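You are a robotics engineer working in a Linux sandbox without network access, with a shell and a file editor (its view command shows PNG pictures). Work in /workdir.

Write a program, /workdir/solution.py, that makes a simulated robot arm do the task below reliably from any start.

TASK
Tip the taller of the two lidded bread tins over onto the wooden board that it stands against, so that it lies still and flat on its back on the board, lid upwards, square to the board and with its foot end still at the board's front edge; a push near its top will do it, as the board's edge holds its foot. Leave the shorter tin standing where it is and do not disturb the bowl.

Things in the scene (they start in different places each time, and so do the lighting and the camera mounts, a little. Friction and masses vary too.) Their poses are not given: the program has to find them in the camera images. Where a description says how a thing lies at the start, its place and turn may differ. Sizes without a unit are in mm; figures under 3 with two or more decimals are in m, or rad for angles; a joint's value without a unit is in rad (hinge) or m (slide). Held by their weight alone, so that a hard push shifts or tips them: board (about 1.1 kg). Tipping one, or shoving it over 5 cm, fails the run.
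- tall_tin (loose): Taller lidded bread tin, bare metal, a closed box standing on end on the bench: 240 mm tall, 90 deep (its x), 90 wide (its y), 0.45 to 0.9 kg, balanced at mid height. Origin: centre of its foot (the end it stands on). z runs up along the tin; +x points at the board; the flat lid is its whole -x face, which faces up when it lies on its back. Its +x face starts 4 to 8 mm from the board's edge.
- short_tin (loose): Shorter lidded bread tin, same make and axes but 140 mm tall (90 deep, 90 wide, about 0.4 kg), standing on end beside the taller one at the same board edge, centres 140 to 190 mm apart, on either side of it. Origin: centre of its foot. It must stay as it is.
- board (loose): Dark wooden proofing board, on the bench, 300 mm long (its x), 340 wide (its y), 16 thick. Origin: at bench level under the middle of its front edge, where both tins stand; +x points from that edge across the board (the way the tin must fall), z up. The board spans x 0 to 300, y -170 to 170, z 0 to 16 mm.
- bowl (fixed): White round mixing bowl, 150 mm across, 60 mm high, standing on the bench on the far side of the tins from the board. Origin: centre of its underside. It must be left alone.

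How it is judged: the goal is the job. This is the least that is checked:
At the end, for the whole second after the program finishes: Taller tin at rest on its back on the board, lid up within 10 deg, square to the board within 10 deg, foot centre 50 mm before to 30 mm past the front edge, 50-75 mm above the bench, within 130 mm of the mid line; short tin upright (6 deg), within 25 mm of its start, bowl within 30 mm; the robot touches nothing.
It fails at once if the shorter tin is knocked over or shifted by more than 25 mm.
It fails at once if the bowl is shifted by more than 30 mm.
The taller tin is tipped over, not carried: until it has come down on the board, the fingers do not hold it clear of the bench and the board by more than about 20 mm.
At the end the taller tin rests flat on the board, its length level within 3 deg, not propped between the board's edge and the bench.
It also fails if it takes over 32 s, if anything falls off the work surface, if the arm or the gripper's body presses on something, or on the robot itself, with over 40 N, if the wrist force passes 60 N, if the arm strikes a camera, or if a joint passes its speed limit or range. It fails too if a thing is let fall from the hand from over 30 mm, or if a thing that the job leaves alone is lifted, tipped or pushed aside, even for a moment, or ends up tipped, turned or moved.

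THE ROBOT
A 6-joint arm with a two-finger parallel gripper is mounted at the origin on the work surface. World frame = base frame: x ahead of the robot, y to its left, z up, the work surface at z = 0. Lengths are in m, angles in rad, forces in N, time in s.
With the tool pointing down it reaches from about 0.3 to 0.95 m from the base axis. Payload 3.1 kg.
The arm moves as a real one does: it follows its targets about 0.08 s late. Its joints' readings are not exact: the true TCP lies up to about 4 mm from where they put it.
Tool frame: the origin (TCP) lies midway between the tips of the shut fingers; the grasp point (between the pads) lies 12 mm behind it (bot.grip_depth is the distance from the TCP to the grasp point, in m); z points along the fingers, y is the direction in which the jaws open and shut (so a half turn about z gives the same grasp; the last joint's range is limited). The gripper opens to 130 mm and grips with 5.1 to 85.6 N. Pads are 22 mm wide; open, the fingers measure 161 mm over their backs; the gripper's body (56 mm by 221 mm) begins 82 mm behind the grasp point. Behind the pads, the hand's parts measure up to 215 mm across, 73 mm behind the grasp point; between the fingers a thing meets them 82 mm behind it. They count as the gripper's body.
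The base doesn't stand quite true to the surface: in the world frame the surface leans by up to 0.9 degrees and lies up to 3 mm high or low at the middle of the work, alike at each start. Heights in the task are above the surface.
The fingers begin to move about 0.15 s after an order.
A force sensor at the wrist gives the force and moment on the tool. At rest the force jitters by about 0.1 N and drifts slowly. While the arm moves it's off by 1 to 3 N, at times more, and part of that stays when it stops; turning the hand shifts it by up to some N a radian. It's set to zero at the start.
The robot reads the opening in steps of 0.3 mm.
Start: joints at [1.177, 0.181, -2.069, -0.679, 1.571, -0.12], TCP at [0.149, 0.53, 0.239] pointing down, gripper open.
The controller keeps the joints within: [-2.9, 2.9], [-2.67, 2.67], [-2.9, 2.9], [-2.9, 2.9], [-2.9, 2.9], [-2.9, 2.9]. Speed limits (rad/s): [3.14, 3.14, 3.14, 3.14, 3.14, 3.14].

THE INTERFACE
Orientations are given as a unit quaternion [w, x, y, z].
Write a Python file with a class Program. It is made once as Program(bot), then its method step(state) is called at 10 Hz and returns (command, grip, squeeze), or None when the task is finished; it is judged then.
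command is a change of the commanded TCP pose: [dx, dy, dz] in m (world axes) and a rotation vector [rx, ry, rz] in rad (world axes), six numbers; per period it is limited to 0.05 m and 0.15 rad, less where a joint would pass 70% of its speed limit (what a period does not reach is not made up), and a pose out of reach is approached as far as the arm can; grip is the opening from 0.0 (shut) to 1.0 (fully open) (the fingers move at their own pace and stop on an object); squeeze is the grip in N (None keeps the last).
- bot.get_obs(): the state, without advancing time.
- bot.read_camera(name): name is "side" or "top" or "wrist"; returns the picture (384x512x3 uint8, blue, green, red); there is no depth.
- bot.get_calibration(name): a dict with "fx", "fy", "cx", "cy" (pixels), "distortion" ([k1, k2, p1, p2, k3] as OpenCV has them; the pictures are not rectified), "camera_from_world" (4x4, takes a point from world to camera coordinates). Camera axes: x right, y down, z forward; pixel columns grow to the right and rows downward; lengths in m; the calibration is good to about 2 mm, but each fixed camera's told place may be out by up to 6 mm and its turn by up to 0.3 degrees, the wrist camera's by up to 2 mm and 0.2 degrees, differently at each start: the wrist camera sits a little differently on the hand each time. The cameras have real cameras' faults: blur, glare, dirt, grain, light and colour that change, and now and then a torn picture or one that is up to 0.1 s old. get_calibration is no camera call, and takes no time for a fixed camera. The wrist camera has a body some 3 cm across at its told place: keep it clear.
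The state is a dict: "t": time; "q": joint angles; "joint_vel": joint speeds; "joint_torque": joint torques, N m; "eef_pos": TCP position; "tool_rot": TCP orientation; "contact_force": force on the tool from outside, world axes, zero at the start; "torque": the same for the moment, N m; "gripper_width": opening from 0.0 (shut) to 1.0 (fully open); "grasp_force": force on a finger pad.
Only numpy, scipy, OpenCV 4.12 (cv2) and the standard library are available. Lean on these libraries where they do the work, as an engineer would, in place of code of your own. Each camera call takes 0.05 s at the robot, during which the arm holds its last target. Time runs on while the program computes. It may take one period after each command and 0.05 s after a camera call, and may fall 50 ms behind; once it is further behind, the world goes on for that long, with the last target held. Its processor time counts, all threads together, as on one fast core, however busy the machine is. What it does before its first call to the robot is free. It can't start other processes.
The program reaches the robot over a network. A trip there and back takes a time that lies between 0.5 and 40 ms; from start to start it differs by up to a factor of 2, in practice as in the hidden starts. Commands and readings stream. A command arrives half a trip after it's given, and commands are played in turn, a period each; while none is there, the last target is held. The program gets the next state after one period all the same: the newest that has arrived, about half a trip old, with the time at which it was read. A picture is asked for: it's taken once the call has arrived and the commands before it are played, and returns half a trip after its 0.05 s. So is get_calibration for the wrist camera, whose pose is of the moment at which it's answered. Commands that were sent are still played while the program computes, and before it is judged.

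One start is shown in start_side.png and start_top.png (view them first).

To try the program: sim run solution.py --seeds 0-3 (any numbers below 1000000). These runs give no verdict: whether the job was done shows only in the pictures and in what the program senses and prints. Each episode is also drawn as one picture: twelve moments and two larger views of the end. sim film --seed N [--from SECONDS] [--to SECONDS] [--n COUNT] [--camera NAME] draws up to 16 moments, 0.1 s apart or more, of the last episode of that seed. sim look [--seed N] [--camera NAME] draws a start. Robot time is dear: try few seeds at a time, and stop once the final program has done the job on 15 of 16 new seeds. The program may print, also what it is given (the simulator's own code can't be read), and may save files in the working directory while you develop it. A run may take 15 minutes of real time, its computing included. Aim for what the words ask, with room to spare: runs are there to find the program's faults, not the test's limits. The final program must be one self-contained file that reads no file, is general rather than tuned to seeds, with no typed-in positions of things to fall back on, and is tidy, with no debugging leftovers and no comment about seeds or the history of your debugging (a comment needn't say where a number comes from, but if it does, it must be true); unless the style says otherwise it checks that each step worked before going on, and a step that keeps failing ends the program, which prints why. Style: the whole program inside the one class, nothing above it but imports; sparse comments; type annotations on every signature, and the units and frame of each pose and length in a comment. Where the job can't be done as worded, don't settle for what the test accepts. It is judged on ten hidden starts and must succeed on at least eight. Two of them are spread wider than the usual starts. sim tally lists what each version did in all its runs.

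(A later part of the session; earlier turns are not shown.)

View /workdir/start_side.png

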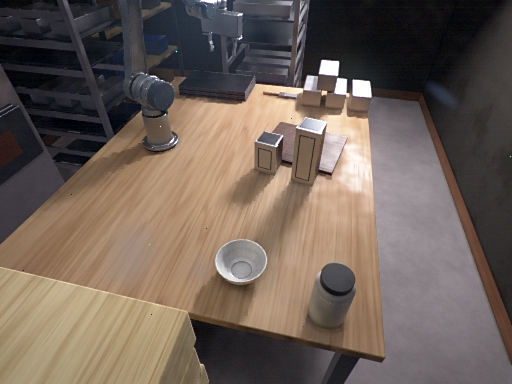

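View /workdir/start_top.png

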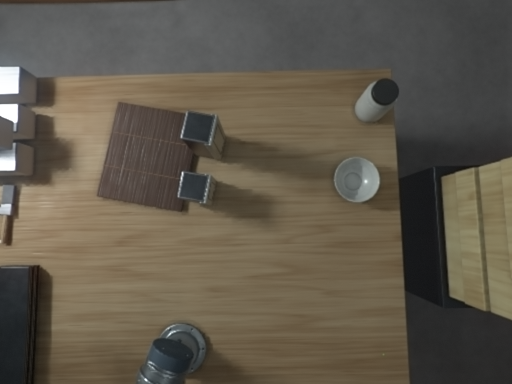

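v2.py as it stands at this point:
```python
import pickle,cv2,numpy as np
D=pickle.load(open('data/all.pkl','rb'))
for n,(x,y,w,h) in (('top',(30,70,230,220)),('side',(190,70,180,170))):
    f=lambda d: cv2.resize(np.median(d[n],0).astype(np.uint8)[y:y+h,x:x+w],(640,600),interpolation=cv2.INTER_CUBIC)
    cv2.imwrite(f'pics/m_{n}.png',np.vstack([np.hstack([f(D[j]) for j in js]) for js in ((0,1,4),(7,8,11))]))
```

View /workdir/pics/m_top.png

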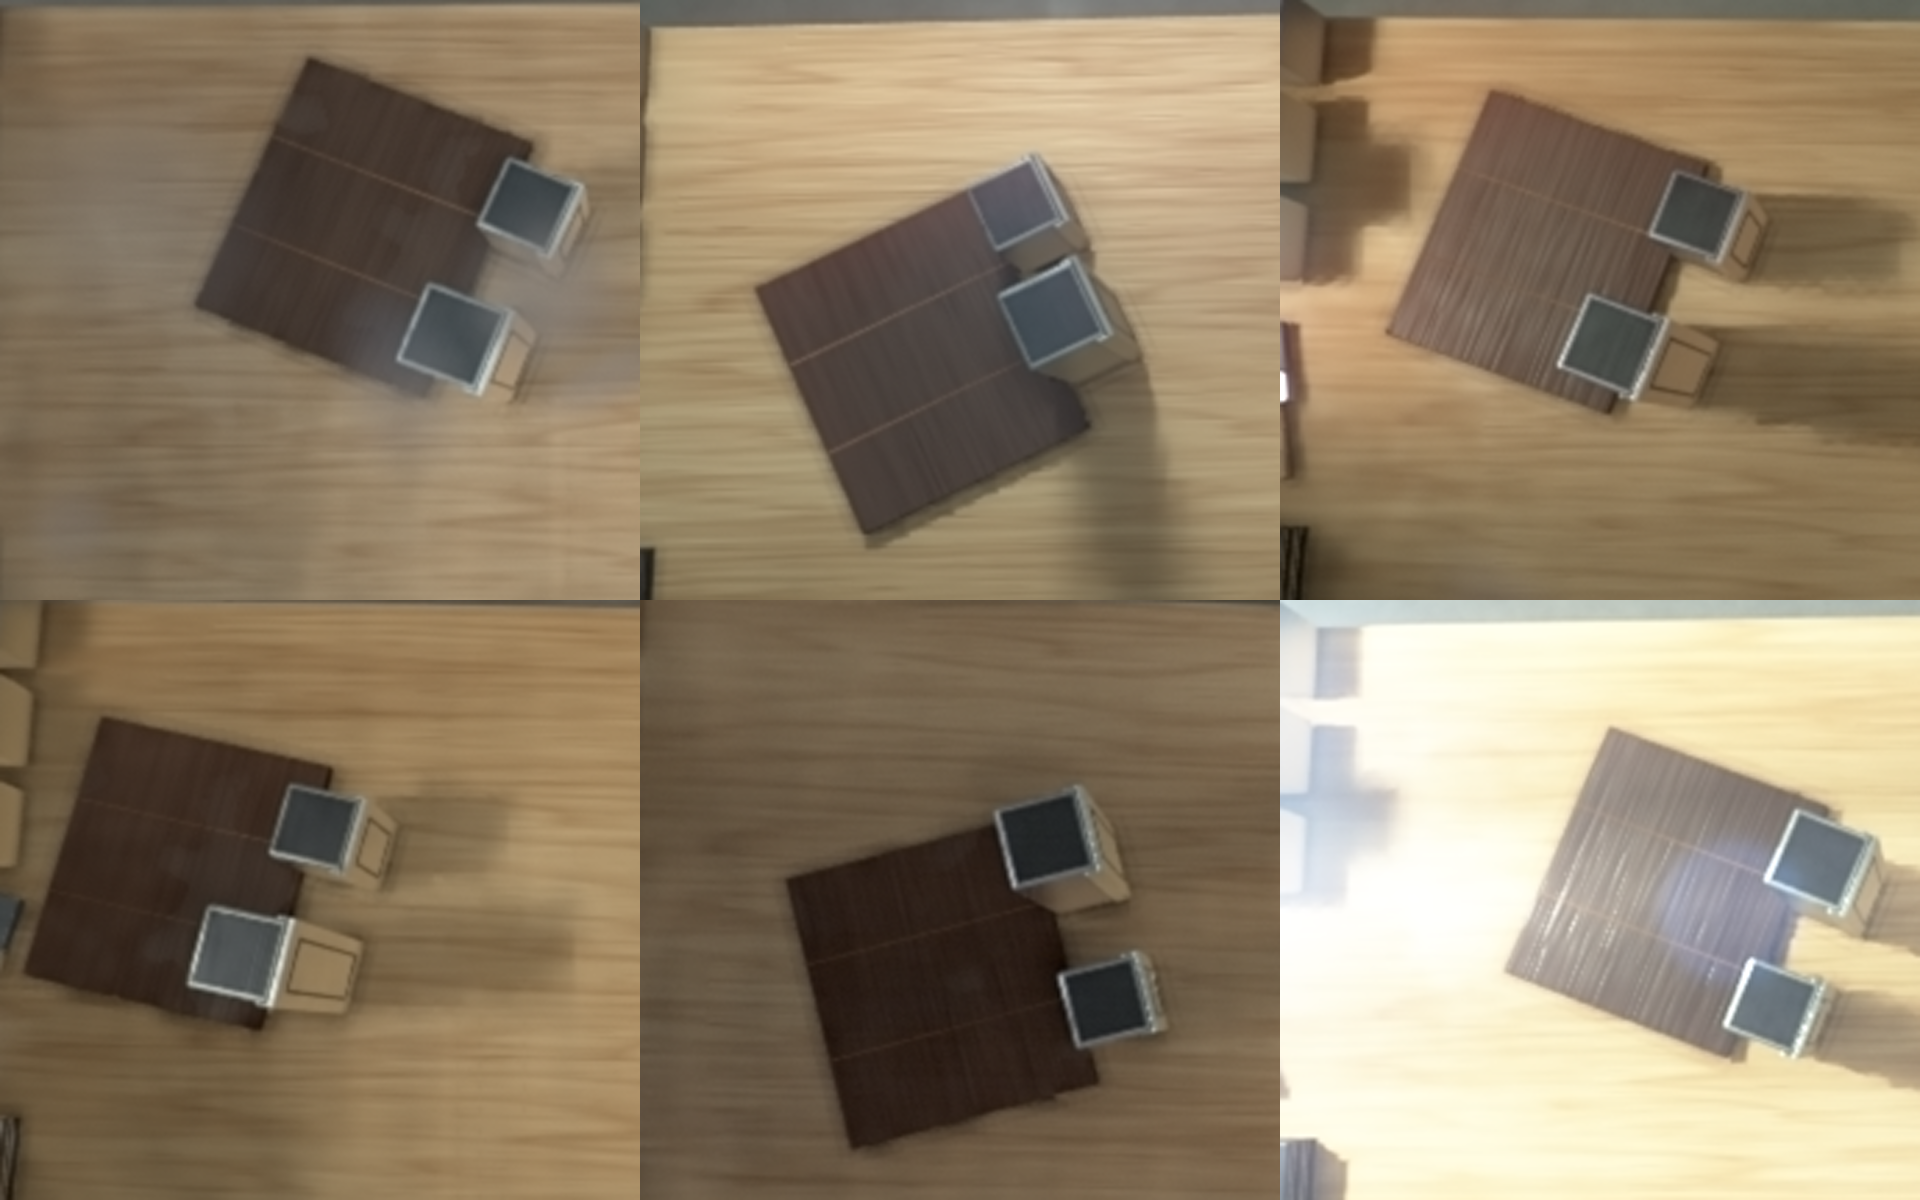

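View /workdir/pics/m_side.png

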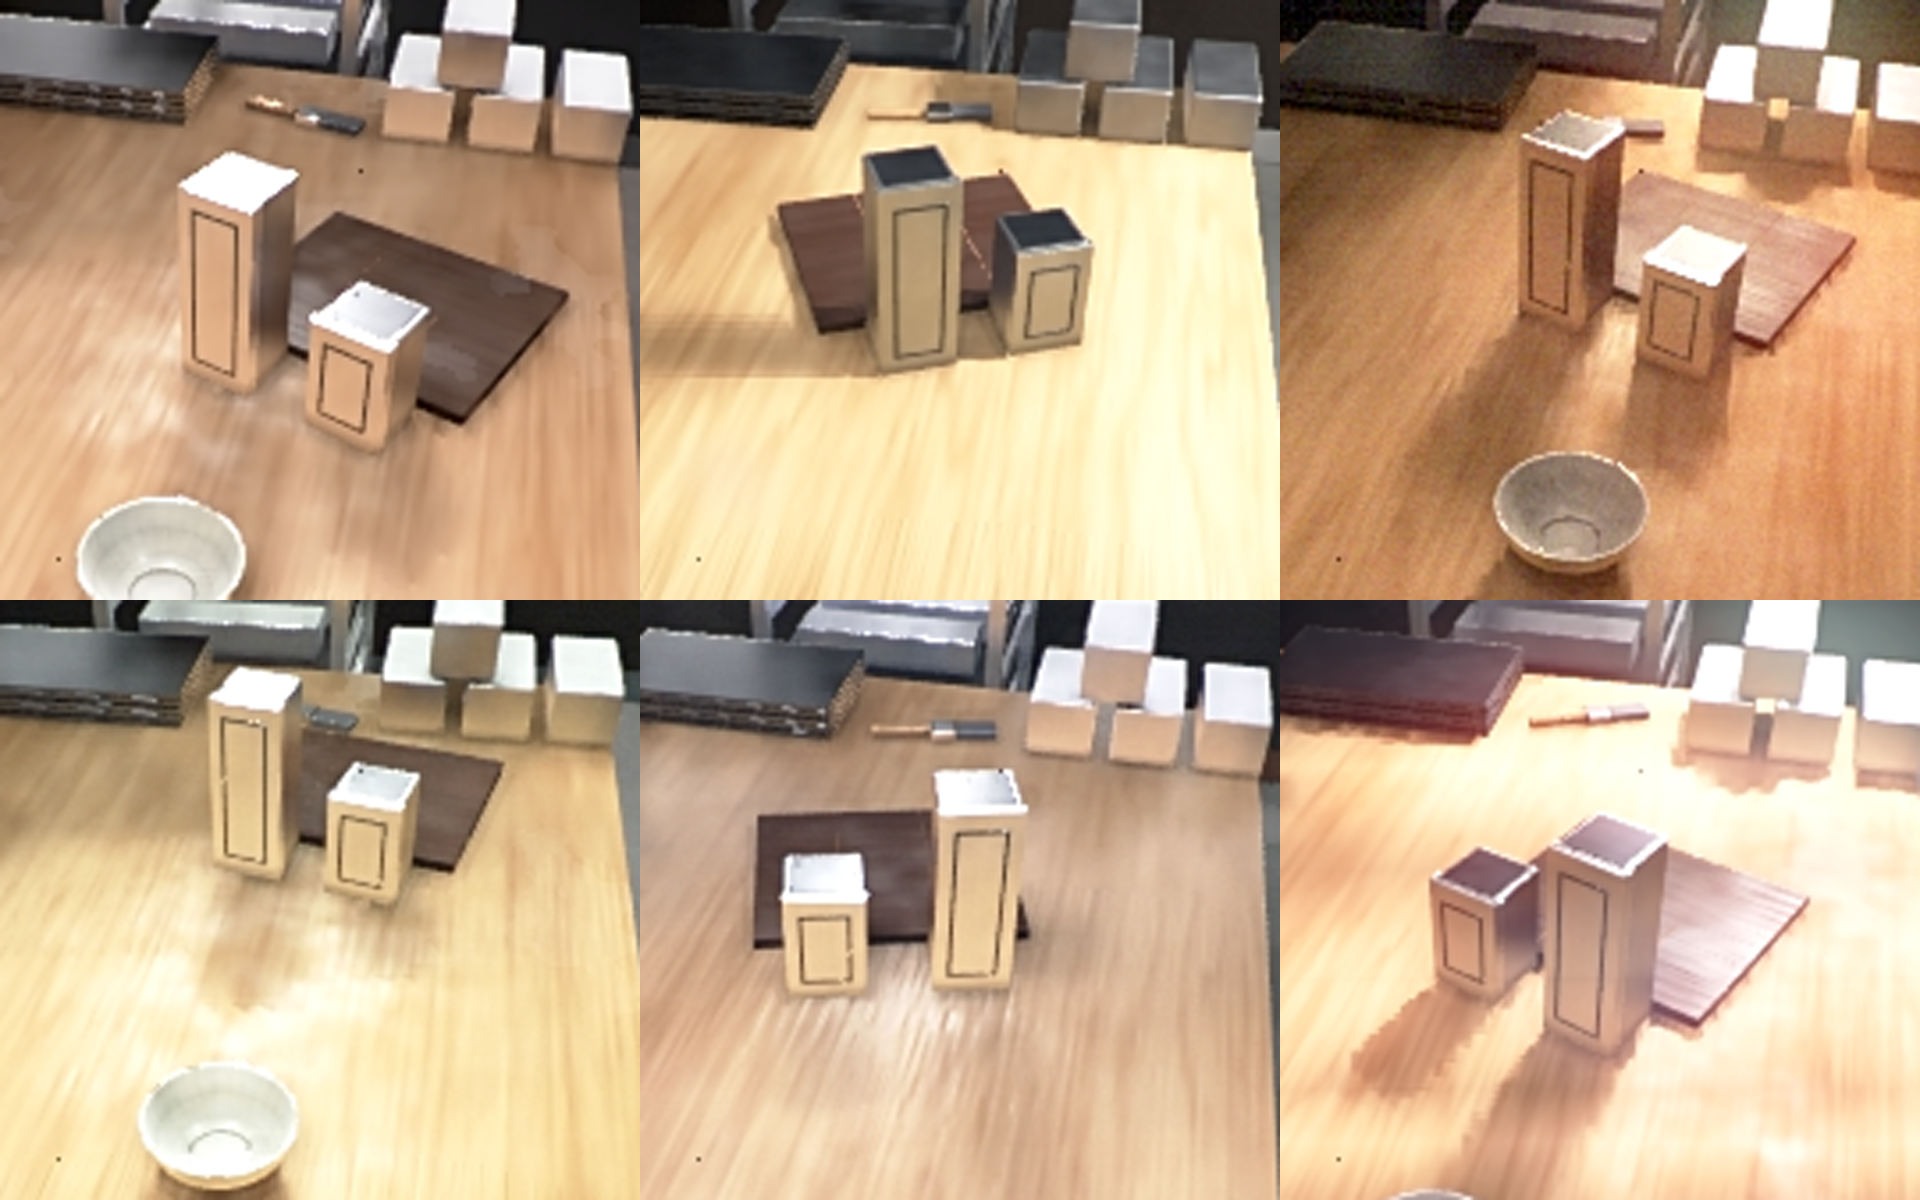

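```bash
cd /workdir; cat > p1.py <<'E'
import pickle,cv2,numpy as np,time
from scipy import optimize,ndimage
np.set_printoptions(precision=3,suppress=True,linewidth=150)
D=pickle.load(open('data/all.pkl','rb'))
def view(imgs,c):
    K=np.array([[c['fx'],0,c['cx']],[0,c['fy'],c['cy']],[0,0,1]])
    im=cv2.undistort(np.median(imgs,0).astype(np.float32),K,np.array(c['distortion']))
    L=cv2.GaussianBlur(np.log(im.mean(2)+20),(0,0),0.6)
    return dict(im=im,L=L,P=K@np.array(c['camera_from_world'])[:3])
def proj(v,p):
    h=p@v['P'][:,:3].T+v['P'][:,3]; return (h[...,:2]/h[...,2:]).astype(np.float32)
def samp(img,uv): return cv2.remap(img,uv,None,cv2.INTER_LINEAR,borderMode=cv2.BORDER_REPLICATE)
def loop(c,kind,n=12):
    c=np.array(c,float);d=np.roll(c,-1,0)-c;s=(np.arange(n)+.5)/n
    return (c[:,None]+d[:,None]*s[:,None]).reshape(-1,3),np.repeat(d/np.linalg.norm(d,axis=1)[:,None],n,0),kind
def place(p,poses):
    c,s=np.cos(poses[:,2:]),np.sin(poses[:,2:])
    return np.stack([poses[:,:1]+c*p[:,0]-s*p[:,1],poses[:,1:2]+s*p[:,0]+c*p[:,1],0*c+p[:,2]],-1)
def score(v,m,poses,w=1.5):
    p,t,k=m;poses=np.atleast_2d(poses)
    a=proj(v,place(p,poses));d=proj(v,place(p+.005*t,poses))-a
    n=d[...,::-1]*np.float32([-1,1])/np.linalg.norm(d,axis=-1,keepdims=True)*np.float32(w)
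    l,r=samp(v['L'],a+n),samp(v['L'],a-n)
    if k==0: e=l-r
    else: e=k*(samp(v['L'],a)-(l+r)/2)*2
    return np.tanh(e/.4).mean(1)
board=loop([(0,-.17,.016),(.3,-.17,.016),(.3,.17,.016),(0,.17,.016)],0,20)
def rim(h,r=.043): return loop([(-r,-r,h),(r,-r,h),(r,r,h),(-r,r,h)],1)
def lid(h,i=.017): return loop([(-.045,-.045+i,i),(-.045,.045-i,i),(-.045,.045-i,h-i),(-.045,-.045+i,h-i)],-1)
def grid(*a): return np.stack(np.meshgrid(*a,indexing='ij'),-1).reshape(-1,len(a))
def refine(f,p,st):
    g=grid(*[np.arange(-2,3)]*3)
    for k in (1,.5,.25,.12):
        c=p+g*st*k;s=f(c);p=c[s.argmax()]
    return p,s.max()
def rel(b,x,y):
    c,s=np.cos(b[2]),np.sin(b[2]);return np.stack([b[0]+c*x-s*y,b[1]+s*x+c*y,b[2]+0*y],-1)
def inv(b,p):
    c,s=np.cos(b[2]),np.sin(b[2]);d=p-b;return np.array([1e3*(c*d[0]+s*d[1]),1e3*(-s*d[0]+c*d[1]),np.degrees(d[2])])
if __name__=='__main__':
  out=[];R=[]
  for d in D:
    t0=time.time()
    top,side=view(d['top'],d['top_cal']),view(d['side'],d['side_cal'])
    xs,ys=np.arange(0,1.1,.005),np.arange(-.8,.7,.005)
    G=grid(xs,ys,[.016]).reshape(len(xs),len(ys),3)
    O=cv2.GaussianBlur(samp(top['L'],proj(top,G)),(0,0),1)
    best=(-1,)
    gx,gy=cv2.Sobel(O,-1,0,1)/8,cv2.Sobel(O,-1,1,0)/8
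    m=np.hypot(gx,gy)+.04;gx/=m;gy/=m
    for yaw in np.radians(np.arange(0,180,3)):
        p=place(board[0]-[.15,0,0],np.array([[0,0,yaw]]))[0];t=place(board[1],np.array([[0,0,yaw]]))[0]
        ij=np.round(p[:,:2]/.005).astype(int)+48
        k=np.zeros((2,97,97),np.float32);k[0,ij[:,0],ij[:,1]]=t[:,1];k[1,ij[:,0],ij[:,1]]=-t[:,0]
        S=(cv2.filter2D(gx,-1,k[0])+cv2.filter2D(gy,-1,k[1]))/len(p)
        i,j=np.unravel_index(S.argmax(),S.shape)
        if S[i,j]>best[0]: best=(S[i,j],rel([xs[i],ys[j],yaw],-.15,0.))
    b,sb=refine(lambda c:score(top,board,c),best[1],np.array([.003,.003,.015]))
    T=[]
    for h in (.24,.14):
        g=grid(np.arange(-.063,-.038,.003),np.arange(-.16,.16,.003));c=rel(b,g[:,0],g[:,1])
        s=score(top,rim(h),c)
        p,s=refine(lambda c:score(top,rim(h),c),c[s.argmax()],np.array([.002,.002,.03]))
        q,s2=refine(lambda c:score(side,lid(h),c),p,np.array([.006,.006,.0]))
        T.append(p);print('   ',h,inv(b,p),round(s,2),inv(p,q),round(s2,2))
        if h==.24:
            g=grid(np.arange(.26,-.02,-.001),np.arange(.07,-.07,-.001));pp=np.c_[0*g[:,0]-.045,g[:,1],g[:,0]]
            out.append(samp(side['im'],proj(side,place(pp,q[None])).reshape(280,-1,2)))
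    print(round(best[0],2),b,round(sb,2),time.time()-t0);R.append((b,*T))
  cv2.imwrite('pics/t.png',np.hstack(out));pickle.dump(R,open('data/R.pkl','wb'))
E
python3 p1.py
```

View /workdir/pics/t.png

```text
    0.24 [-53.287  96.953   1.306] 0.4 [7.638 9.376 0.   ] 0.66
    0.14 [-51.212 -74.428  -1.736] 0.45 [-14.38    0.988   0.   ] 0.58
0.62 [ 0.609 -0.082  1.18 ] 0.57 0.4325566291809082
    0.24 [-52.245  71.31    1.066] 0.39 [-2.926 -6.049  0.   ] 0.52
    0.14 [-41.62   46.01   -0.413] 0.43 [-14.393  17.243   0.   ] 0.54
0.6 [0.563 0.039 2.003] 0.55 0.41788625717163086
    0.24 [-50.043  82.542  -1.719] 0.5 [ 9.622 10.803  0.   ] 0.71
    0.14 [-36.395  77.098  -1.289] 0.59 [-5.359 14.778  0.   ] 0.56
0.58 [ 0.617 -0.149  1.245] 0.6 0.4012899398803711
    0.24 [-46.836  78.376  -1.289] 0.48 [ 7.696 -6.733  0.   ] 0.72
    0.14 [-49.748 -88.144   0.   ] 0.5 [7.793 2.126 0.   ] 0.74
0.58 [ 0.491 -0.033  1.685] 0.58 0.4162111282348633
    0.24 [-46.724  80.166  -2.355] 0.45 [12.356 13.68   0.   ] 0.65
    0.14 [-47.442 -88.082  -0.636] 0.44 [11.926  9.052  0.   ] 0.59
0.58 [0.583 0.063 1.238] 0.47 0.41279149055480957
    0.24 [-51.291 -80.021  -1.289] 0.37 [-11.076  -6.447   0.   ] 0.64
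    0.14 [-49.535  96.699  -0.636] 0.44 [-11.384  -4.839   0.   ] 0.54
0.66 [0.472 0.084 1.425] 0.58 0.4115028381347656
    0.24 [-47.983 -76.259  -1.513] 0.52 [-9.917 -6.157  0.   ] 0.58
    0.14 [-49.079  81.172   2.149] 0.49 [ -7.96  -11.508   0.   ] 0.56
0.65 [ 0.563 -0.032  1.505] 0.61 0.42788076400756836
    0.24 [-50.458  79.847  -0.636] 0.46 [-15.251  -4.126   0.   ] 0.57
    0.14 [-51.134 -73.538   0.206] 0.44 [-9.979  0.302  0.   ] 0.53
0.68 [0.556 0.167 1.367] 0.68 0.4280071258544922
    0.24 [-48.549 -85.08   -2.149] 0.5 [5.523 3.161 0.   ] 0.6
    0.14 [-49.419  86.03   -0.43 ] 0.52 [3.744 1.996 0.   ] 0.56
0.62 [ 0.502 -0.023  1.874] 0.66 0.44458985328674316
    0.24 [-47.714 -82.864   1.306] 0.47 [-9.79  14.617  0.   ] 0.46
    0.14 [-39.707 -98.775   2.372] 0.66 [ 4.951 13.414  0.   ] 0.13
0.56 [ 0.484 -0.139  1.833] 0.5 0.45203089714050293
    0.24 [-50.56   88.335   0.43 ] 0.45 [-1.555  2.681  0.   ] 0.38
    0.14 [-48.756 -96.176   0.   ] 0.47 [0.896 4.937 0.   ] 0.29
0.6 [ 0.534 -0.107  1.292] 0.59 0.44727301597595215
    0.24 [-51.064 -73.56   -2.166] 0.41 [-5.125 -7.088  0.   ] 0.46
    0.14 [-45.616  91.485   0.653] 0.43 [15.107  2.403  0.   ] 0.46
0.55 [ 0.527 -0.084  1.204] 0.49 0.43895387649536133
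[ WARN:0@5.697] global loadsave.cpp:1063 imwrite_ Unsupported depth image for selected encoder is fallbacked to CV_8U.
```

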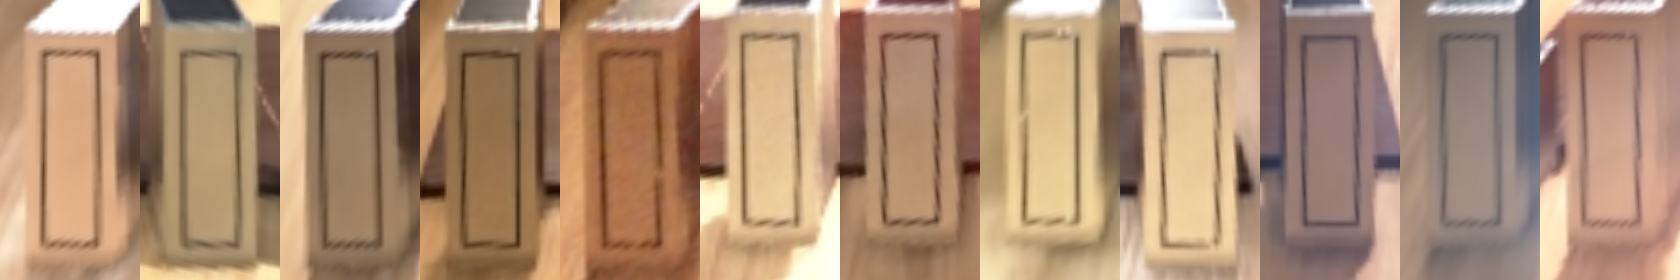

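```bash
cd /workdir; cat > solution.py <<'E'
from collections.abc import Callable, Generator
from typing import Any

import cv2
import numpy as np
from scipy.spatial.transform import Rotation


class Program:
    """Tips the taller bread tin onto the board with a slow fingertip push near its top.

    Lengths are in m and angles in rad. A pose is (x, y, yaw) of a thing's frame in the world.
    A model is rows of (point, tangent, kind) along a thing's visible lines, in the thing's frame.
    A view is (undistorted log-brightness picture, 3x4 projection from the world).
    """

    View = tuple[np.ndarray, np.ndarray]
    Steps = Generator[np.ndarray, None, Any]

    PERIOD = 0.1  # s
    TALL, SHORT, HALF = 0.24, 0.14, 0.045  # m: the tins' heights and their half width
    BOARD_X, BOARD_Y, BOARD_Z = 0.30, 0.34, 0.016  # m, board frame
    TIN_X = -0.051  # m, board frame: centre of a standing tin
    TRAVEL_Z = 0.35  # m, world: TCP height that clears the tins
    PUSH_Z = 0.205  # m, tin frame: where the fingertips meet the lid
    FINGER_HALF = 0.009  # m, tool x: from the TCP to the side of the fingertips
    STANDOFF = 0.025  # m, tin x: gap to the lid on the way down
    DARK_INSIDE, BRIGHT_LINE, DARK_LINE = 0, 1, -1

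    def __init__(self, bot: Any) -> None:
        self.bot = bot
        self.state: dict[str, Any] = {}
        self.grip = 1.0
        self.job = self.run()

    def step(self, state: dict[str, Any]) -> tuple[np.ndarray, float, None] | None:
        self.state = state
        try:
            return next(self.job), self.grip, None
        except StopIteration:
            return None
        except RuntimeError as reason:
            print(f"Stopped: {reason}")
            return None

    # The job

    def run(self) -> Steps:
        board, tall, short = self.find_scene()
        yield from self.wait(0.1)
        here, turn = self.tcp()
        yield from self.move(np.append(here[:2], self.TRAVEL_Z), turn, 0.3)
        yield from self.move_in(tall, [-0.04, 0, self.TRAVEL_Z], 0.4)
        self.look("wrist")
        tall[2] = board[2]
        yield from self.push(tall)
        yield from self.wait(1.0)
        yield from self.move_in(tall, [0.1, 0, self.TRAVEL_Z], 0.3)
        self.grip = 1.0
        yield from self.move_in(tall, [0.12, 0, 0.42], 0.3)
        yield from self.wait(0.5)
        self.look("wrist")
        yield from self.move_in(tall, [0.3, 0.2, 0.42], 0.3)
        self.look("top"), self.look("side")

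    def push(self, tin: np.ndarray) -> Steps:
        """Follows the arc of the touched point about the tin's front foot edge, past the balance."""
        behind = -self.HALF - self.FINGER_HALF - self.STANDOFF
        self.grip = 0.0
        yield from self.move_in(tin, [behind, 0, self.TRAVEL_Z], 0.2)
        yield from self.wait(0.6)
        yield from self.move_in(tin, [behind, 0, self.PUSH_Z], 0.15)
        tilt = np.linspace(0, np.radians(36), 30)
        x = self.HALF - 2 * self.HALF * np.cos(tilt) + self.PUSH_Z * np.sin(tilt) - self.FINGER_HALF
        z = 2 * self.HALF * np.sin(tilt) + self.PUSH_Z * np.cos(tilt)
        x = np.append(np.linspace(behind, x[0], 7, endpoint=False), x)
        z = np.append(np.full(7, self.PUSH_Z), z)
        for change in np.diff(self.place(np.c_[x, 0 * x, z], tin)[0], axis=0):
            yield np.append(change, np.zeros(3))

    # Motion

    def tcp(self) -> tuple[np.ndarray, Rotation]:
        """TCP position (m) and orientation in the world."""
        return np.array(self.state["eef_pos"]), Rotation.from_quat(self.state["tool_rot"], scalar_first=True)

    def wait(self, seconds: float) -> Steps:
        for _ in range(round(seconds / self.PERIOD)):
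            yield np.zeros(6)

    def move_in(self, pose: np.ndarray, point: list[float], speed: float) -> Steps:
        """Moves the TCP to a point (m) of the pose's frame, fingers down and tool x along that frame's x."""
        turn = Rotation.from_euler("xz", [np.pi, pose[2]])
        yield from self.move(self.place(np.array([point]), pose)[0, 0], turn, speed)

    def move(self, goal: np.ndarray, turn: Rotation, speed: float) -> Steps:
        """Straight move to a world position (m) and orientation, at up to speed (m/s)."""
        for attempt in range(4):
            here, facing = self.tcp()
            change = np.append(goal - here, (turn * facing.inv()).as_rotvec())
            distance, angle = np.linalg.norm(change[:3]), np.linalg.norm(change[3:])
            if distance < 0.003 and angle < 0.015:
                return
            if attempt == 3:
                raise RuntimeError(f"the arm does not reach {goal.round(3)}")
            count = max(3, int(np.ceil(np.pi / 2 * max(distance / speed, angle / 1.0) / self.PERIOD)))
            for share in np.diff(-np.cos(np.linspace(0, np.pi, count + 1)) / 2):
                yield share * change
            yield from self.wait(0.4)

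    # Vision

    def look(self, camera: str) -> View:
        """The median of three pictures, which drops a torn one."""
        picture = np.median([self.bot.read_camera(camera).mean(axis=2) for _ in range(3)], axis=0)
        cal = self.bot.get_calibration(camera)
        lens = np.array([[cal["fx"], 0, cal["cx"]], [0, cal["fy"], cal["cy"]], [0, 0, 1]])
        picture = cv2.undistort(np.log(picture + 20).astype(np.float32), lens, np.array(cal["distortion"]))
        return cv2.GaussianBlur(picture, (0, 0), 0.6), lens @ np.array(cal["camera_from_world"])[:3]

    def find_scene(self) -> tuple[np.ndarray, np.ndarray, np.ndarray]:
        """World poses of the board, the tall tin and the short tin."""
        top, side = self.look("top"), self.look("side")
        found = []
        for board in self.board_candidates(top):
            board, board_score = self.refine(top, self.board_model(), board, [0.003, 0.003, 0.015])
            ys = np.arange(-0.15, 0.15, 0.003)
            local = self.grid(self.TIN_X + np.arange(-0.009, 0.01, 0.003), ys, [0.0])
            poses = self.compose(board, local)
            rims = [self.score(top, self.rim_model(h), poses).reshape(-1, len(ys)) for h in (self.TALL, self.SHORT)]
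            apart = np.abs(ys[:, None] - ys)
            pair = np.where((apart > 0.125) & (apart < 0.205), rims[0].max(0)[:, None] + rims[1].max(0), -np.inf)
            columns = np.unravel_index(pair.argmax(), pair.shape)
            tins = [poses[rim[:, j].argmax() * len(ys) + j] for rim, j in zip(rims, columns)]
            found.append((board_score + pair.max(), board, *tins))
        return max(found, key=lambda f: f[0])[1:]

    def board_candidates(self, top: View) -> list[np.ndarray]:
        """World poses that fit the board's outline best, each in both of its half turns."""
        cell, reach = 0.005, 48  # m per cell of the bench map; cells in the board's half diagonal
        xs, ys = np.arange(0.1, 1.1, cell), np.arange(-0.7, 0.7, cell)
        plane = self.grid(xs, ys, [self.BOARD_Z]).reshape(len(xs), len(ys), 3)
        bench = cv2.GaussianBlur(self.sample(top, self.project(top, plane)), (0, 0), 1.0)
        slope = np.array(np.gradient(bench))
        slope /= np.linalg.norm(slope, axis=0) + 0.04
        model = self.board_model()
        peaks = []
        for yaw in np.radians(np.arange(0, 180, 3)):
            turn = np.array([0, 0, yaw])
            cells = np.round(self.place(model[:, :3] - [self.BOARD_X / 2, 0, 0], turn)[0] / cell).astype(int) + reach
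            tangent = self.place(model[:, 3:6], turn)[0]
            outward = np.zeros((2, 2 * reach + 1, 2 * reach + 1), np.float32)
            outward[:, cells[:, 0], cells[:, 1]] = tangent[:, 1], -tangent[:, 0]
            fit = sum(cv2.filter2D(s, -1, k) for s, k in zip(slope, outward))
            _, best, _, (j, i) = cv2.minMaxLoc(fit)
            peaks.append((best, xs[i], ys[j], yaw))
        front = np.array([-self.BOARD_X / 2, 0, 0])
        return [self.compose(np.array([x, y, yaw + half]), front)[0]
                for _, x, y, yaw in sorted(peaks, reverse=True)[:3] for half in (0, np.pi)]

    def board_model(self) -> np.ndarray:
        return self.rectangle([self.BOARD_X / 2, 0, self.BOARD_Z], [self.BOARD_X / 2, 0, 0],
                              [0, self.BOARD_Y / 2, 0], self.DARK_INSIDE, 20)

    def rim_model(self, height: float) -> np.ndarray:
        """The bright rounded rim of a standing tin's top."""
        return self.rectangle([0, 0, height], [0.043, 0, 0], [0, 0.043, 0], self.BRIGHT_LINE, 12)

    @staticmethod
    def rectangle(centre: list[float], u: list[float], v: list[float], kind: int, count: int) -> np.ndarray:
        """Model of the rectangle with half sides u and v (m), with count points a side."""
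        corners = centre + np.array([[-1, -1], [1, -1], [1, 1], [-1, 1]]) @ np.array([u, v])
        sides = np.roll(corners, -1, axis=0) - corners
        points = corners[:, None] + sides[:, None] * ((np.arange(count) + 0.5) / count)[:, None]
        tangents = np.repeat(sides / np.linalg.norm(sides, axis=1, keepdims=True), count, axis=0)
        return np.c_[points.reshape(-1, 3), tangents, np.full(4 * count, kind)]

    def score(self, view: View, model: np.ndarray, poses: np.ndarray, width: float = 1.5) -> np.ndarray:
        """How well the picture shows the model's lines (width pixels wide) at each world pose, -1 to 1."""
        on = self.project(view, self.place(model[:, :3], poses))
        along = self.project(view, self.place(model[:, :3] + 0.005 * model[:, 3:6], poses)) - on
        across = width * along[..., ::-1] * [-1, 1] / np.linalg.norm(along, axis=-1, keepdims=True)
        outside, middle, inside = (self.sample(view, on + k * across) for k in (1, 0, -1))
        kind = model[:, 6]
        contrast = np.where(kind == self.DARK_INSIDE, outside - inside, kind * (2 * middle - outside - inside))
        return np.tanh(contrast / 0.4).mean(axis=1)

    def refine(self, view: View, model: np.ndarray, pose: np.ndarray, steps: list[float],
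               width: float = 1.5) -> tuple[np.ndarray, float]:
        """The best world pose and its score, on shrinking grids that start at steps (m, m, rad)."""
        offsets = self.grid(*[np.arange(-2, 3)] * 3) * steps
        for shrink in (1, 0.5, 0.25):
            poses = self.compose(pose, offsets * shrink)
            scores = self.score(view, model, poses, width)
            pose = poses[scores.argmax()]
        return pose, float(scores.max())

    @staticmethod
    def project(view: View, points: np.ndarray) -> np.ndarray:
        """Pixels of world points (m)."""
        rays = points @ view[1][:, :3].T + view[1][:, 3]
        return rays[..., :2] / rays[..., 2:]

    @staticmethod
    def sample(view: View, pixels: np.ndarray) -> np.ndarray:
        return cv2.remap(view[0], pixels.astype(np.float32), None, cv2.INTER_LINEAR, borderMode=cv2.BORDER_REPLICATE)

    # Plane geometry

    @staticmethod
    def grid(*axes: Any) -> np.ndarray:
        return np.stack(np.meshgrid(*axes, indexing="ij"), axis=-1).reshape(-1, len(axes))

    @staticmethod
    def place(points: np.ndarray, poses: np.ndarray) -> np.ndarray:
        """World points [pose, point, xyz] (m) of points given in the frame of each pose."""
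        x, y, yaw = np.atleast_2d(poses).T[:, :, None]
        px, py, pz = points.T
        return np.stack([x + np.cos(yaw) * px - np.sin(yaw) * py,
                         y + np.sin(yaw) * px + np.cos(yaw) * py, pz + 0 * x], axis=-1)

    def compose(self, frame: np.ndarray, poses: np.ndarray) -> np.ndarray:
        """World poses of poses given in a frame."""
        return self.place(np.atleast_2d(poses), frame)[0] + [0, 0, frame[2]]
E
cat > devtail.py <<'E'

import pickle, time
_Base = Program
class _Bot:
    def __init__(s, b, log): s.b=b; s.log=log; s.buf=[]; s.grip_depth=b.grip_depth
    def read_camera(s,n):
        i=s.b.read_camera(n); s.buf.append(i); return i
    def get_calibration(s,n):
        c=s.b.get_calibration(n); s.log['views'].append((n,s.buf,c,len(s.log['st']))); s.buf=[]; return c
    def get_obs(s): return s.b.get_obs()
class Program(_Base):
    def __init__(s, bot):
        s.log={'views':[],'st':[],'cmd':[]}; s.id=int(time.time()*1e4)%10**9
        super().__init__(_Bot(bot,s.log))
    def step(s, st):
        s.log['st'].append(st); r=super().step(st); s.log['cmd'].append(r)
        if r is None:
            pickle.dump(s.log,open(f'/workdir/data/run_{s.id}.pkl','wb')); print('log',s.id)
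        return r
E
cat > off.py <<'E'
import pickle,numpy as np,cv2,time
from solution import Program
np.set_printoptions(precision=3,suppress=True,linewidth=170)
class B:
    def __init__(s,d): s.d=d;s.i=0
    def read_camera(s,n): s.i+=1;return s.d[n][s.i%3]
    def get_calibration(s,n): return s.d[n+'_cal']
def inv(b,p):
    c,s=np.cos(b[2]),np.sin(b[2]);d=p-b;return np.array([1e3*(c*d[0]+s*d[1]),1e3*(-s*d[0]+c*d[1]),np.degrees(d[2])]).round(1)
if __name__=='__main__':
  for d in pickle.load(open('data/all.pkl','rb')):
    t=time.process_time();b,ta,sh=Program(B(d)).find_scene();print(b,inv(b,ta),inv(b,sh),round(time.process_time()-t,2))
E
python3 off.py && cat solution.py devtail.py > dev.py && time sim run dev.py --seeds 0-1
```

```text
[ 0.609 -0.083  1.182] [-54.  90.   0.] [-51. -72.   0.] 0.43
[0.564 0.038 2.005] [-51.  72.   0.] [-51. -90.   0.] 0.44
[ 0.617 -0.149  1.245] [-51.  84.   0.] [-48. -81.   0.] 0.41
[ 0.492 -0.033  1.687] [-48.  69.   0.] [-51. -87.   0.] 0.43
[0.586 0.061 1.256] [-45.  93.   0.] [-48. -84.   0.] 0.43
[0.47  0.085 1.414] [-51. -84.   0.] [-51.  93.   0.] 0.42
[ 0.563 -0.032  1.507] [-48. -75.   0.] [-48.  81.   0.] 0.44
[0.555 0.167 1.361] [-51.  78.   0.] [-51. -75.   0.] 0.43
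[ 0.502 -0.023  1.874] [-48. -84.   0.] [-48.  87.   0.] 0.44
[ 0.484 -0.139  1.833] [-48. -84.   0.] [-54.  69.   0.] 0.45
[ 0.534 -0.107  1.29 ] [-51.  96.   0.] [-48. -96.   0.] 0.48
[ 0.527 -0.084  1.204] [-51. -75.   0.] [-45.  90.   0.] 0.45
seed 0: ran (20.01 s, 0.34 s of it while the program computed)
  peaks (forces smoothed over 0.04 s; joint_speed as a share of its limit): {'wrist_N': 3.14, 'joint_speed': 0.33}
  printed:
    log 171192120
seed 1: ran (20.06 s, 0.34 s of it while the program computed)
  peaks (forces smoothed over 0.04 s; joint_speed as a share of its limit): {'wrist_N': 3.34, 'joint_speed': 0.42}
  printed:
    log 171191802
seed 0 drawn, picture: /workdir/pics/film_14_0.png
seed 1 drawn, picture: /workdir/pics/film_14_1.png
2 run

real	0m21.848s
user	0m0.035s
sys	0m0.008s
```

View /workdir/pics/film_14_0.png

```bash
cd /workdir; cat > show.py <<'E'
import pickle,sys,cv2,numpy as np
np.set_printoptions(precision=3,suppress=True,linewidth=170)
rows=[]
for i in sys.argv[1:]:
    L=pickle.load(open(f'data/run_{i}.pkl','rb'))
    rows.append(np.hstack([v[1][0] for v in L['views'][2:6]]))
cv2.imwrite('pics/t.png',np.vstack(rows))
for s in L['st'][75:150]: print(round(s['t'],1),s['eef_pos'],s['contact_force'],s['q'],round(s['gripper_width'],2),round(s['grasp_force'],1))
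E
python3 show.py 171192120 171191802
```

View /workdir/pics/t.png

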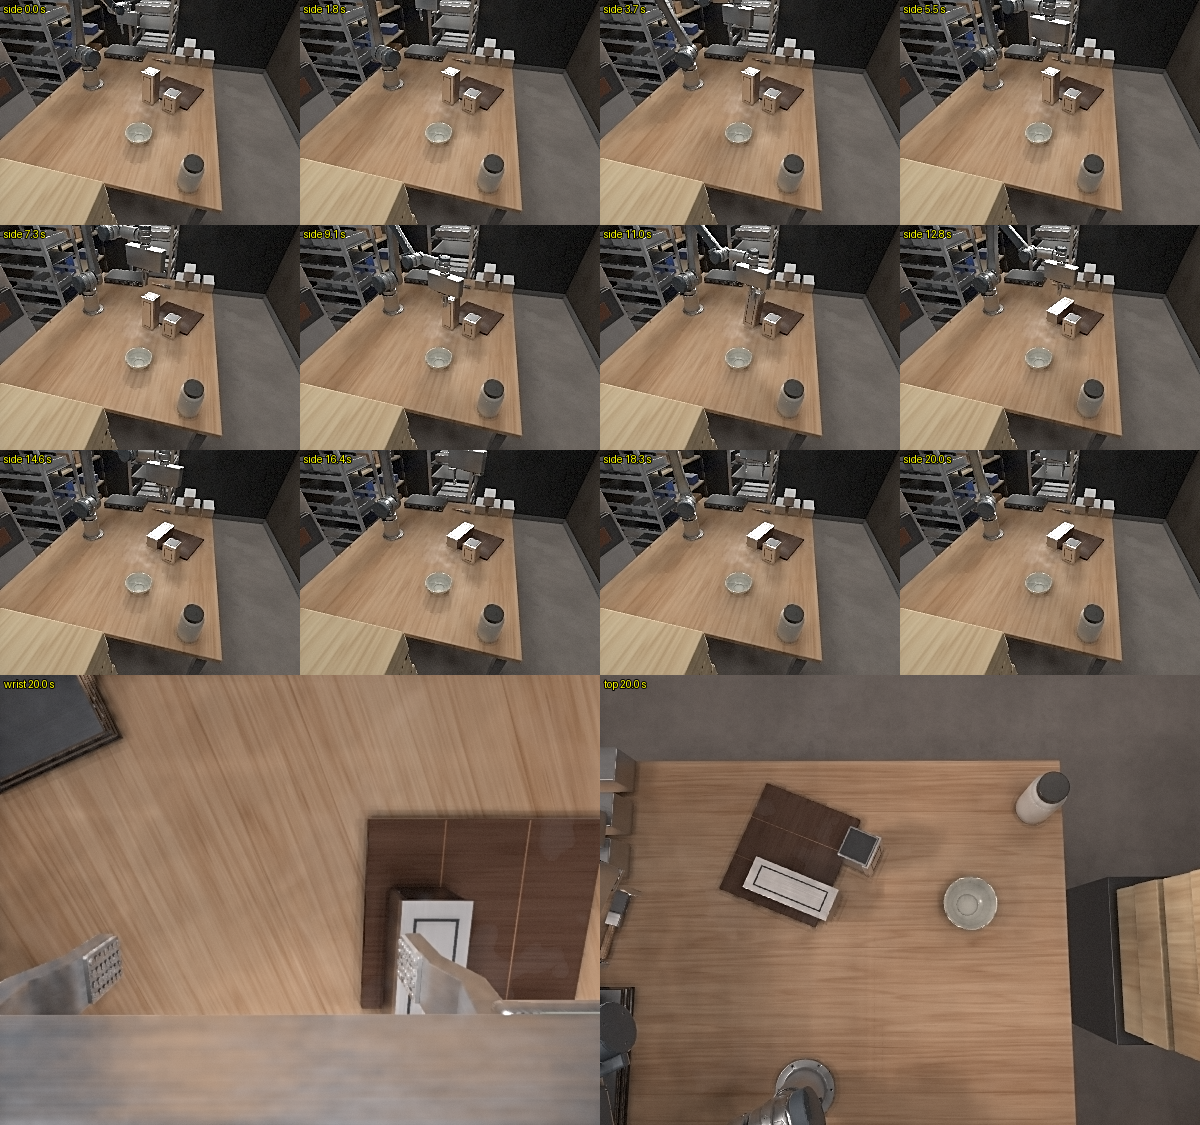

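```text
8.7 [ 0.552 -0.113  0.205] [ 2.363  3.526 -0.421] [-0.317  0.259 -2.087 -0.776  1.568 -2.306] 0.0 0.0
8.8 [ 0.552 -0.113  0.205] [ 2.328  3.517 -0.006] [-0.317  0.26  -2.087 -0.777  1.568 -2.306] 0.0 0.0
8.9 [ 0.552 -0.113  0.205] [2.242 3.497 0.088] [-0.318  0.26  -2.087 -0.777  1.568 -2.306] 0.0 0.0
9.0 [ 0.552 -0.113  0.205] [2.241 3.625 0.024] [-0.318  0.26  -2.087 -0.777  1.568 -2.306] 0.0 0.0
9.1 [ 0.552 -0.113  0.205] [2.61  3.251 0.414] [-0.318  0.26  -2.088 -0.777  1.568 -2.306] 0.0 0.0
9.2 [ 0.55  -0.112  0.204] [ 2.432  3.418 -0.315] [-0.317  0.259 -2.093 -0.778  1.568 -2.303] 0.0 0.0
9.3 [ 0.548 -0.11   0.204] [2.637 3.414 0.034] [-0.313  0.255 -2.098 -0.78   1.563 -2.298] 0.0 0.0
9.4 [ 0.547 -0.105  0.204] [ 1.691  3.182 -0.096] [-0.306  0.251 -2.103 -0.782  1.567 -2.293] 0.0 0.0
9.5 [ 0.546 -0.1    0.205] [ 3.283  3.543 -0.891] [-0.299  0.246 -2.108 -0.783  1.567 -2.288] 0.0 0.5
9.6 [ 0.545 -0.098  0.205] [2.857 2.922 0.796] [-0.294  0.242 -2.113 -0.785  1.564 -2.283] 0.0 0.6
9.7 [ 0.543 -0.095  0.205] [3.262 2.175 0.673] [-0.29   0.239 -2.118 -0.787  1.565 -2.278] 0.0 0.7
9.8 [ 0.542 -0.091  0.206] [3.725 0.814 2.347] [-0.285  0.234 -2.123 -0.788  1.565 -2.273] 0.0 1.2
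9.9 [ 0.541 -0.087  0.208] [3.181 1.662 1.346] [-0.278  0.227 -2.127 -0.787  1.566 -2.267] 0.0 0.9
10.0 [ 0.539 -0.083  0.21 ] [3.089 1.825 1.845] [-0.272  0.22  -2.13  -0.783  1.567 -2.26 ] 0.0 1.1
10.1 [ 0.537 -0.078  0.211] [3.623 1.443 2.397] [-0.265  0.212 -2.134 -0.778  1.567 -2.254] 0.0 1.1
10.2 [ 0.535 -0.074  0.212] [2.888 2.126 2.819] [-0.258  0.205 -2.138 -0.773  1.567 -2.247] 0.0 1.0
10.3 [ 0.533 -0.07   0.214] [3.474 1.334 2.276] [-0.251  0.198 -2.141 -0.769  1.567 -2.24 ] 0.0 0.9
10.4 [ 0.531 -0.065  0.215] [3.104 1.831 2.022] [-0.244  0.191 -2.145 -0.766  1.568 -2.233] 0.0 0.9
10.5 [ 0.529 -0.061  0.216] [3.207 1.958 1.872] [-0.238  0.185 -2.149 -0.763  1.568 -2.226] 0.0 0.8
10.6 [ 0.527 -0.057  0.217] [2.873 2.572 1.465] [-0.23   0.178 -2.153 -0.76   1.568 -2.219] 0.0 0.7
10.7 [ 0.525 -0.052  0.218] [2.33  2.012 1.598] [-0.223  0.172 -2.157 -0.758  1.568 -2.212] 0.0 0.6
10.8 [ 0.523 -0.048  0.219] [2.608 3.594 0.8  ] [-0.216  0.166 -2.161 -0.755  1.568 -2.205] 0.0 0.5
10.9 [ 0.521 -0.044  0.22 ] [2.423 2.772 0.552] [-0.209  0.16  -2.165 -0.753  1.568 -2.197] 0.0 0.4
11.0 [ 0.519 -0.039  0.221] [2.617 2.9   0.592] [-0.201  0.154 -2.17  -0.752  1.568 -2.19 ] 0.0 0.2
11.1 [ 0.517 -0.035  0.222] [1.751 3.094 0.628] [-0.193  0.148 -2.174 -0.751  1.568 -2.182] 0.0 0.1
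11.2 [ 0.515 -0.03   0.222] [2.296 3.346 0.102] [-0.186  0.143 -2.178 -0.75   1.568 -2.175] 0.0 0.1
11.3 [ 0.513 -0.026  0.223] [2.494 3.699 0.073] [-0.178  0.138 -2.183 -0.749  1.568 -2.167] 0.0 0.0
11.4 [ 0.511 -0.022  0.223] [2.475 3.331 0.201] [-0.17   0.133 -2.187 -0.749  1.568 -2.159] 0.0 0.0
11.5 [ 0.51  -0.017  0.224] [ 2.402  3.439 -0.271] [-0.162  0.128 -2.192 -0.749  1.569 -2.151] 0.0 0.0
11.6 [ 0.508 -0.012  0.224] [2.142 3.501 0.007] [-0.154  0.124 -2.196 -0.749  1.57  -2.143] 0.0 0.0
11.7 [ 0.505 -0.008  0.224] [ 2.018  2.906 -0.272] [-0.146  0.12  -2.201 -0.749  1.57  -2.135] 0.0 0.0
11.8 [ 0.503 -0.003  0.224] [ 2.818  3.561 -0.323] [-0.138  0.116 -2.206 -0.749  1.57  -2.127] 0.0 0.0
11.9 [0.501 0.001 0.223] [1.968 3.727 0.286] [-0.129  0.112 -2.211 -0.749  1.569 -2.118] 0.0 0.0
12.0 [0.499 0.005 0.223] [ 2.77   2.727 -0.103] [-0.12   0.109 -2.216 -0.752  1.569 -2.11 ] 0.0 0.0
12.1 [0.497 0.01  0.223] [ 2.82   3.455 -0.788] [-0.112  0.106 -2.221 -0.755  1.569 -2.102] 0.0 0.0
12.2 [0.496 0.014 0.223] [2.297 3.582 0.234] [-0.103  0.103 -2.226 -0.757  1.569 -2.093] 0.0 0.0
12.3 [0.494 0.019 0.222] [ 2.468  3.373 -0.264] [-0.095  0.1   -2.231 -0.76   1.568 -2.085] 0.0 0.0
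12.4 [0.492 0.023 0.222] [ 2.553  3.289 -0.298] [-0.086  0.098 -2.237 -0.763  1.568 -2.076] 0.0 0.0
12.5 [0.49  0.027 0.221] [1.959 3.578 0.199] [-0.078  0.096 -2.242 -0.767  1.568 -2.067] 0.0 0.0
12.6 [0.488 0.031 0.22 ] [ 2.636  3.744 -0.104] [-0.07   0.095 -2.247 -0.771  1.568 -2.059] 0.0 0.0
12.7 [0.486 0.035 0.219] [1.823 4.704 0.082] [-0.062  0.093 -2.252 -0.774  1.568 -2.051] 0.0 0.0
12.8 [0.486 0.036 0.219] [2.272 3.491 0.076] [-0.06   0.093 -2.253 -0.775  1.568 -2.05 ] 0.0 0.0
12.9 [0.486 0.036 0.219] [2.448 3.412 0.022] [-0.06   0.093 -2.253 -0.775  1.568 -2.049] 0.0 0.0
13.0 [0.486 0.036 0.219] [ 2.427  3.432 -0.108] [-0.06   0.093 -2.253 -0.775  1.568 -2.049] 0.0 0.0
13.1 [0.486 0.036 0.219] [2.303 3.47  0.009] [-0.06   0.093 -2.253 -0.775  1.568 -2.049] 0.0 0.0
13.2 [0.486 0.036 0.219] [ 2.364  3.49  -0.008] [-0.06   0.093 -2.253 -0.775  1.568 -2.049] 0.0 0.0
13.3 [0.486 0.036 0.219] [2.4   3.494 0.03 ] [-0.06   0.093 -2.253 -0.775  1.568 -2.049] 0.0 0.0
13.4 [0.486 0.036 0.219] [2.341 3.641 0.039] [-0.06   0.093 -2.253 -0.775  1.568 -2.049] 0.0 0.0
13.5 [0.486 0.036 0.219] [ 2.389  3.324 -0.069] [-0.06   0.093 -2.253 -0.775  1.568 -2.049] 0.0 0.0
13.6 [0.486 0.036 0.219] [2.17  3.377 0.01 ] [-0.06   0.093 -2.253 -0.775  1.568 -2.049] 0.0 0.0
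13.7 [0.486 0.036 0.219] [ 3.234  3.422 -1.198] [-0.061  0.092 -2.253 -0.774  1.568 -2.049] 0.0 0.0
13.8 [0.484 0.035 0.224] [ 2.158  3.308 -2.677] [-0.061  0.08  -2.246 -0.75   1.568 -2.048] 0.0 0.0
13.9 [0.483 0.035 0.241] [ 3.296  2.381 -1.47 ] [-0.059  0.05  -2.216 -0.69   1.563 -2.044] 0.0 0.0
14.0 [0.483 0.039 0.266] [2.096 3.925 0.066] [-0.053  0.008 -2.169 -0.604  1.564 -2.038] 0.0 0.0
14.1 [0.482 0.042 0.295] [3.205 2.999 0.519] [-0.046 -0.032 -2.113 -0.509  1.565 -2.032] 0.0 0.0
14.2 [0.481 0.047 0.322] [4.003 2.688 3.054] [-0.038 -0.064 -2.058 -0.425  1.566 -2.026] 0.0 0.0
14.3 [0.48  0.05  0.341] [1.861 4.088 2.865] [-0.032 -0.083 -2.016 -0.366  1.57  -2.021] 0.0 0.0
14.4 [0.48  0.051 0.349] [2.007 3.578 1.534] [-0.031 -0.09  -1.998 -0.339  1.57  -2.02 ] 0.0 0.0
14.5 [0.479 0.051 0.349] [ 2.     3.682 -0.637] [-0.03  -0.091 -1.995 -0.333  1.57  -2.019] 0.0 0.0
14.6 [0.479 0.051 0.349] [ 2.149  3.663 -0.254] [-0.03  -0.091 -1.994 -0.332  1.57  -2.019] 0.0 0.0
14.7 [0.479 0.052 0.35 ] [ 2.352  3.498 -0.129] [-0.03  -0.091 -1.993 -0.332  1.57  -2.019] 0.0 0.0
14.8 [0.479 0.052 0.35 ] [ 2.935  3.297 -1.862] [-0.03  -0.091 -1.991 -0.327  1.571 -2.018] 0.0 0.0
14.9 [0.478 0.052 0.359] [ 2.781  0.813 -1.856] [-0.027 -0.098 -1.969 -0.295  1.566 -2.013] 0.01 0.0
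15.0 [0.476 0.058 0.382] [2.307 2.87  0.779] [-0.014 -0.115 -1.917 -0.229  1.567 -2.001] 0.16 0.0
15.1 [0.475 0.065 0.407] [2.492 2.919 3.39 ] [-0.    -0.13  -1.86  -0.161  1.567 -1.989] 0.38 0.0
15.2 [0.473 0.07  0.419] [2.141 3.261 1.543] [ 0.009 -0.137 -1.829 -0.126  1.571 -1.982] 0.61 0.0
15.3 [0.472 0.071 0.42 ] [ 2.1    3.617 -1.147] [ 0.01  -0.137 -1.826 -0.118  1.572 -1.981] 0.84 0.0
15.4 [0.472 0.071 0.42 ] [ 2.561  3.341 -0.38 ] [ 0.01  -0.137 -1.826 -0.117  1.572 -1.981] 0.98 0.0
15.5 [0.472 0.071 0.42 ] [ 2.42   3.364 -0.332] [ 0.01  -0.137 -1.826 -0.117  1.572 -1.981] 1.0 0.0
15.6 [0.472 0.071 0.42 ] [ 2.274  3.18  -0.254] [ 0.01  -0.137 -1.826 -0.117  1.571 -1.981] 1.0 0.0
15.7 [0.472 0.071 0.42 ] [ 2.354  3.548 -0.206] [ 0.01  -0.137 -1.826 -0.117  1.571 -1.981] 1.0 0.0
15.8 [0.472 0.071 0.42 ] [ 2.238  3.427 -0.248] [ 0.01  -0.137 -1.826 -0.117  1.571 -1.981] 1.0 0.0
15.9 [0.472 0.071 0.42 ] [ 2.291  3.455 -0.112] [ 0.01  -0.137 -1.826 -0.117  1.571 -1.981] 1.0 0.0
16.0 [0.472 0.071 0.42 ] [ 2.345  3.489 -0.162] [ 0.01  -0.137 -1.826 -0.117  1.571 -1.981] 1.0 0.0
16.4 [0.472 0.071 0.42 ] [ 3.058  3.544 -0.645] [ 0.01  -0.137 -1.826 -0.117  1.571 -1.981] 1.0 0.0
```

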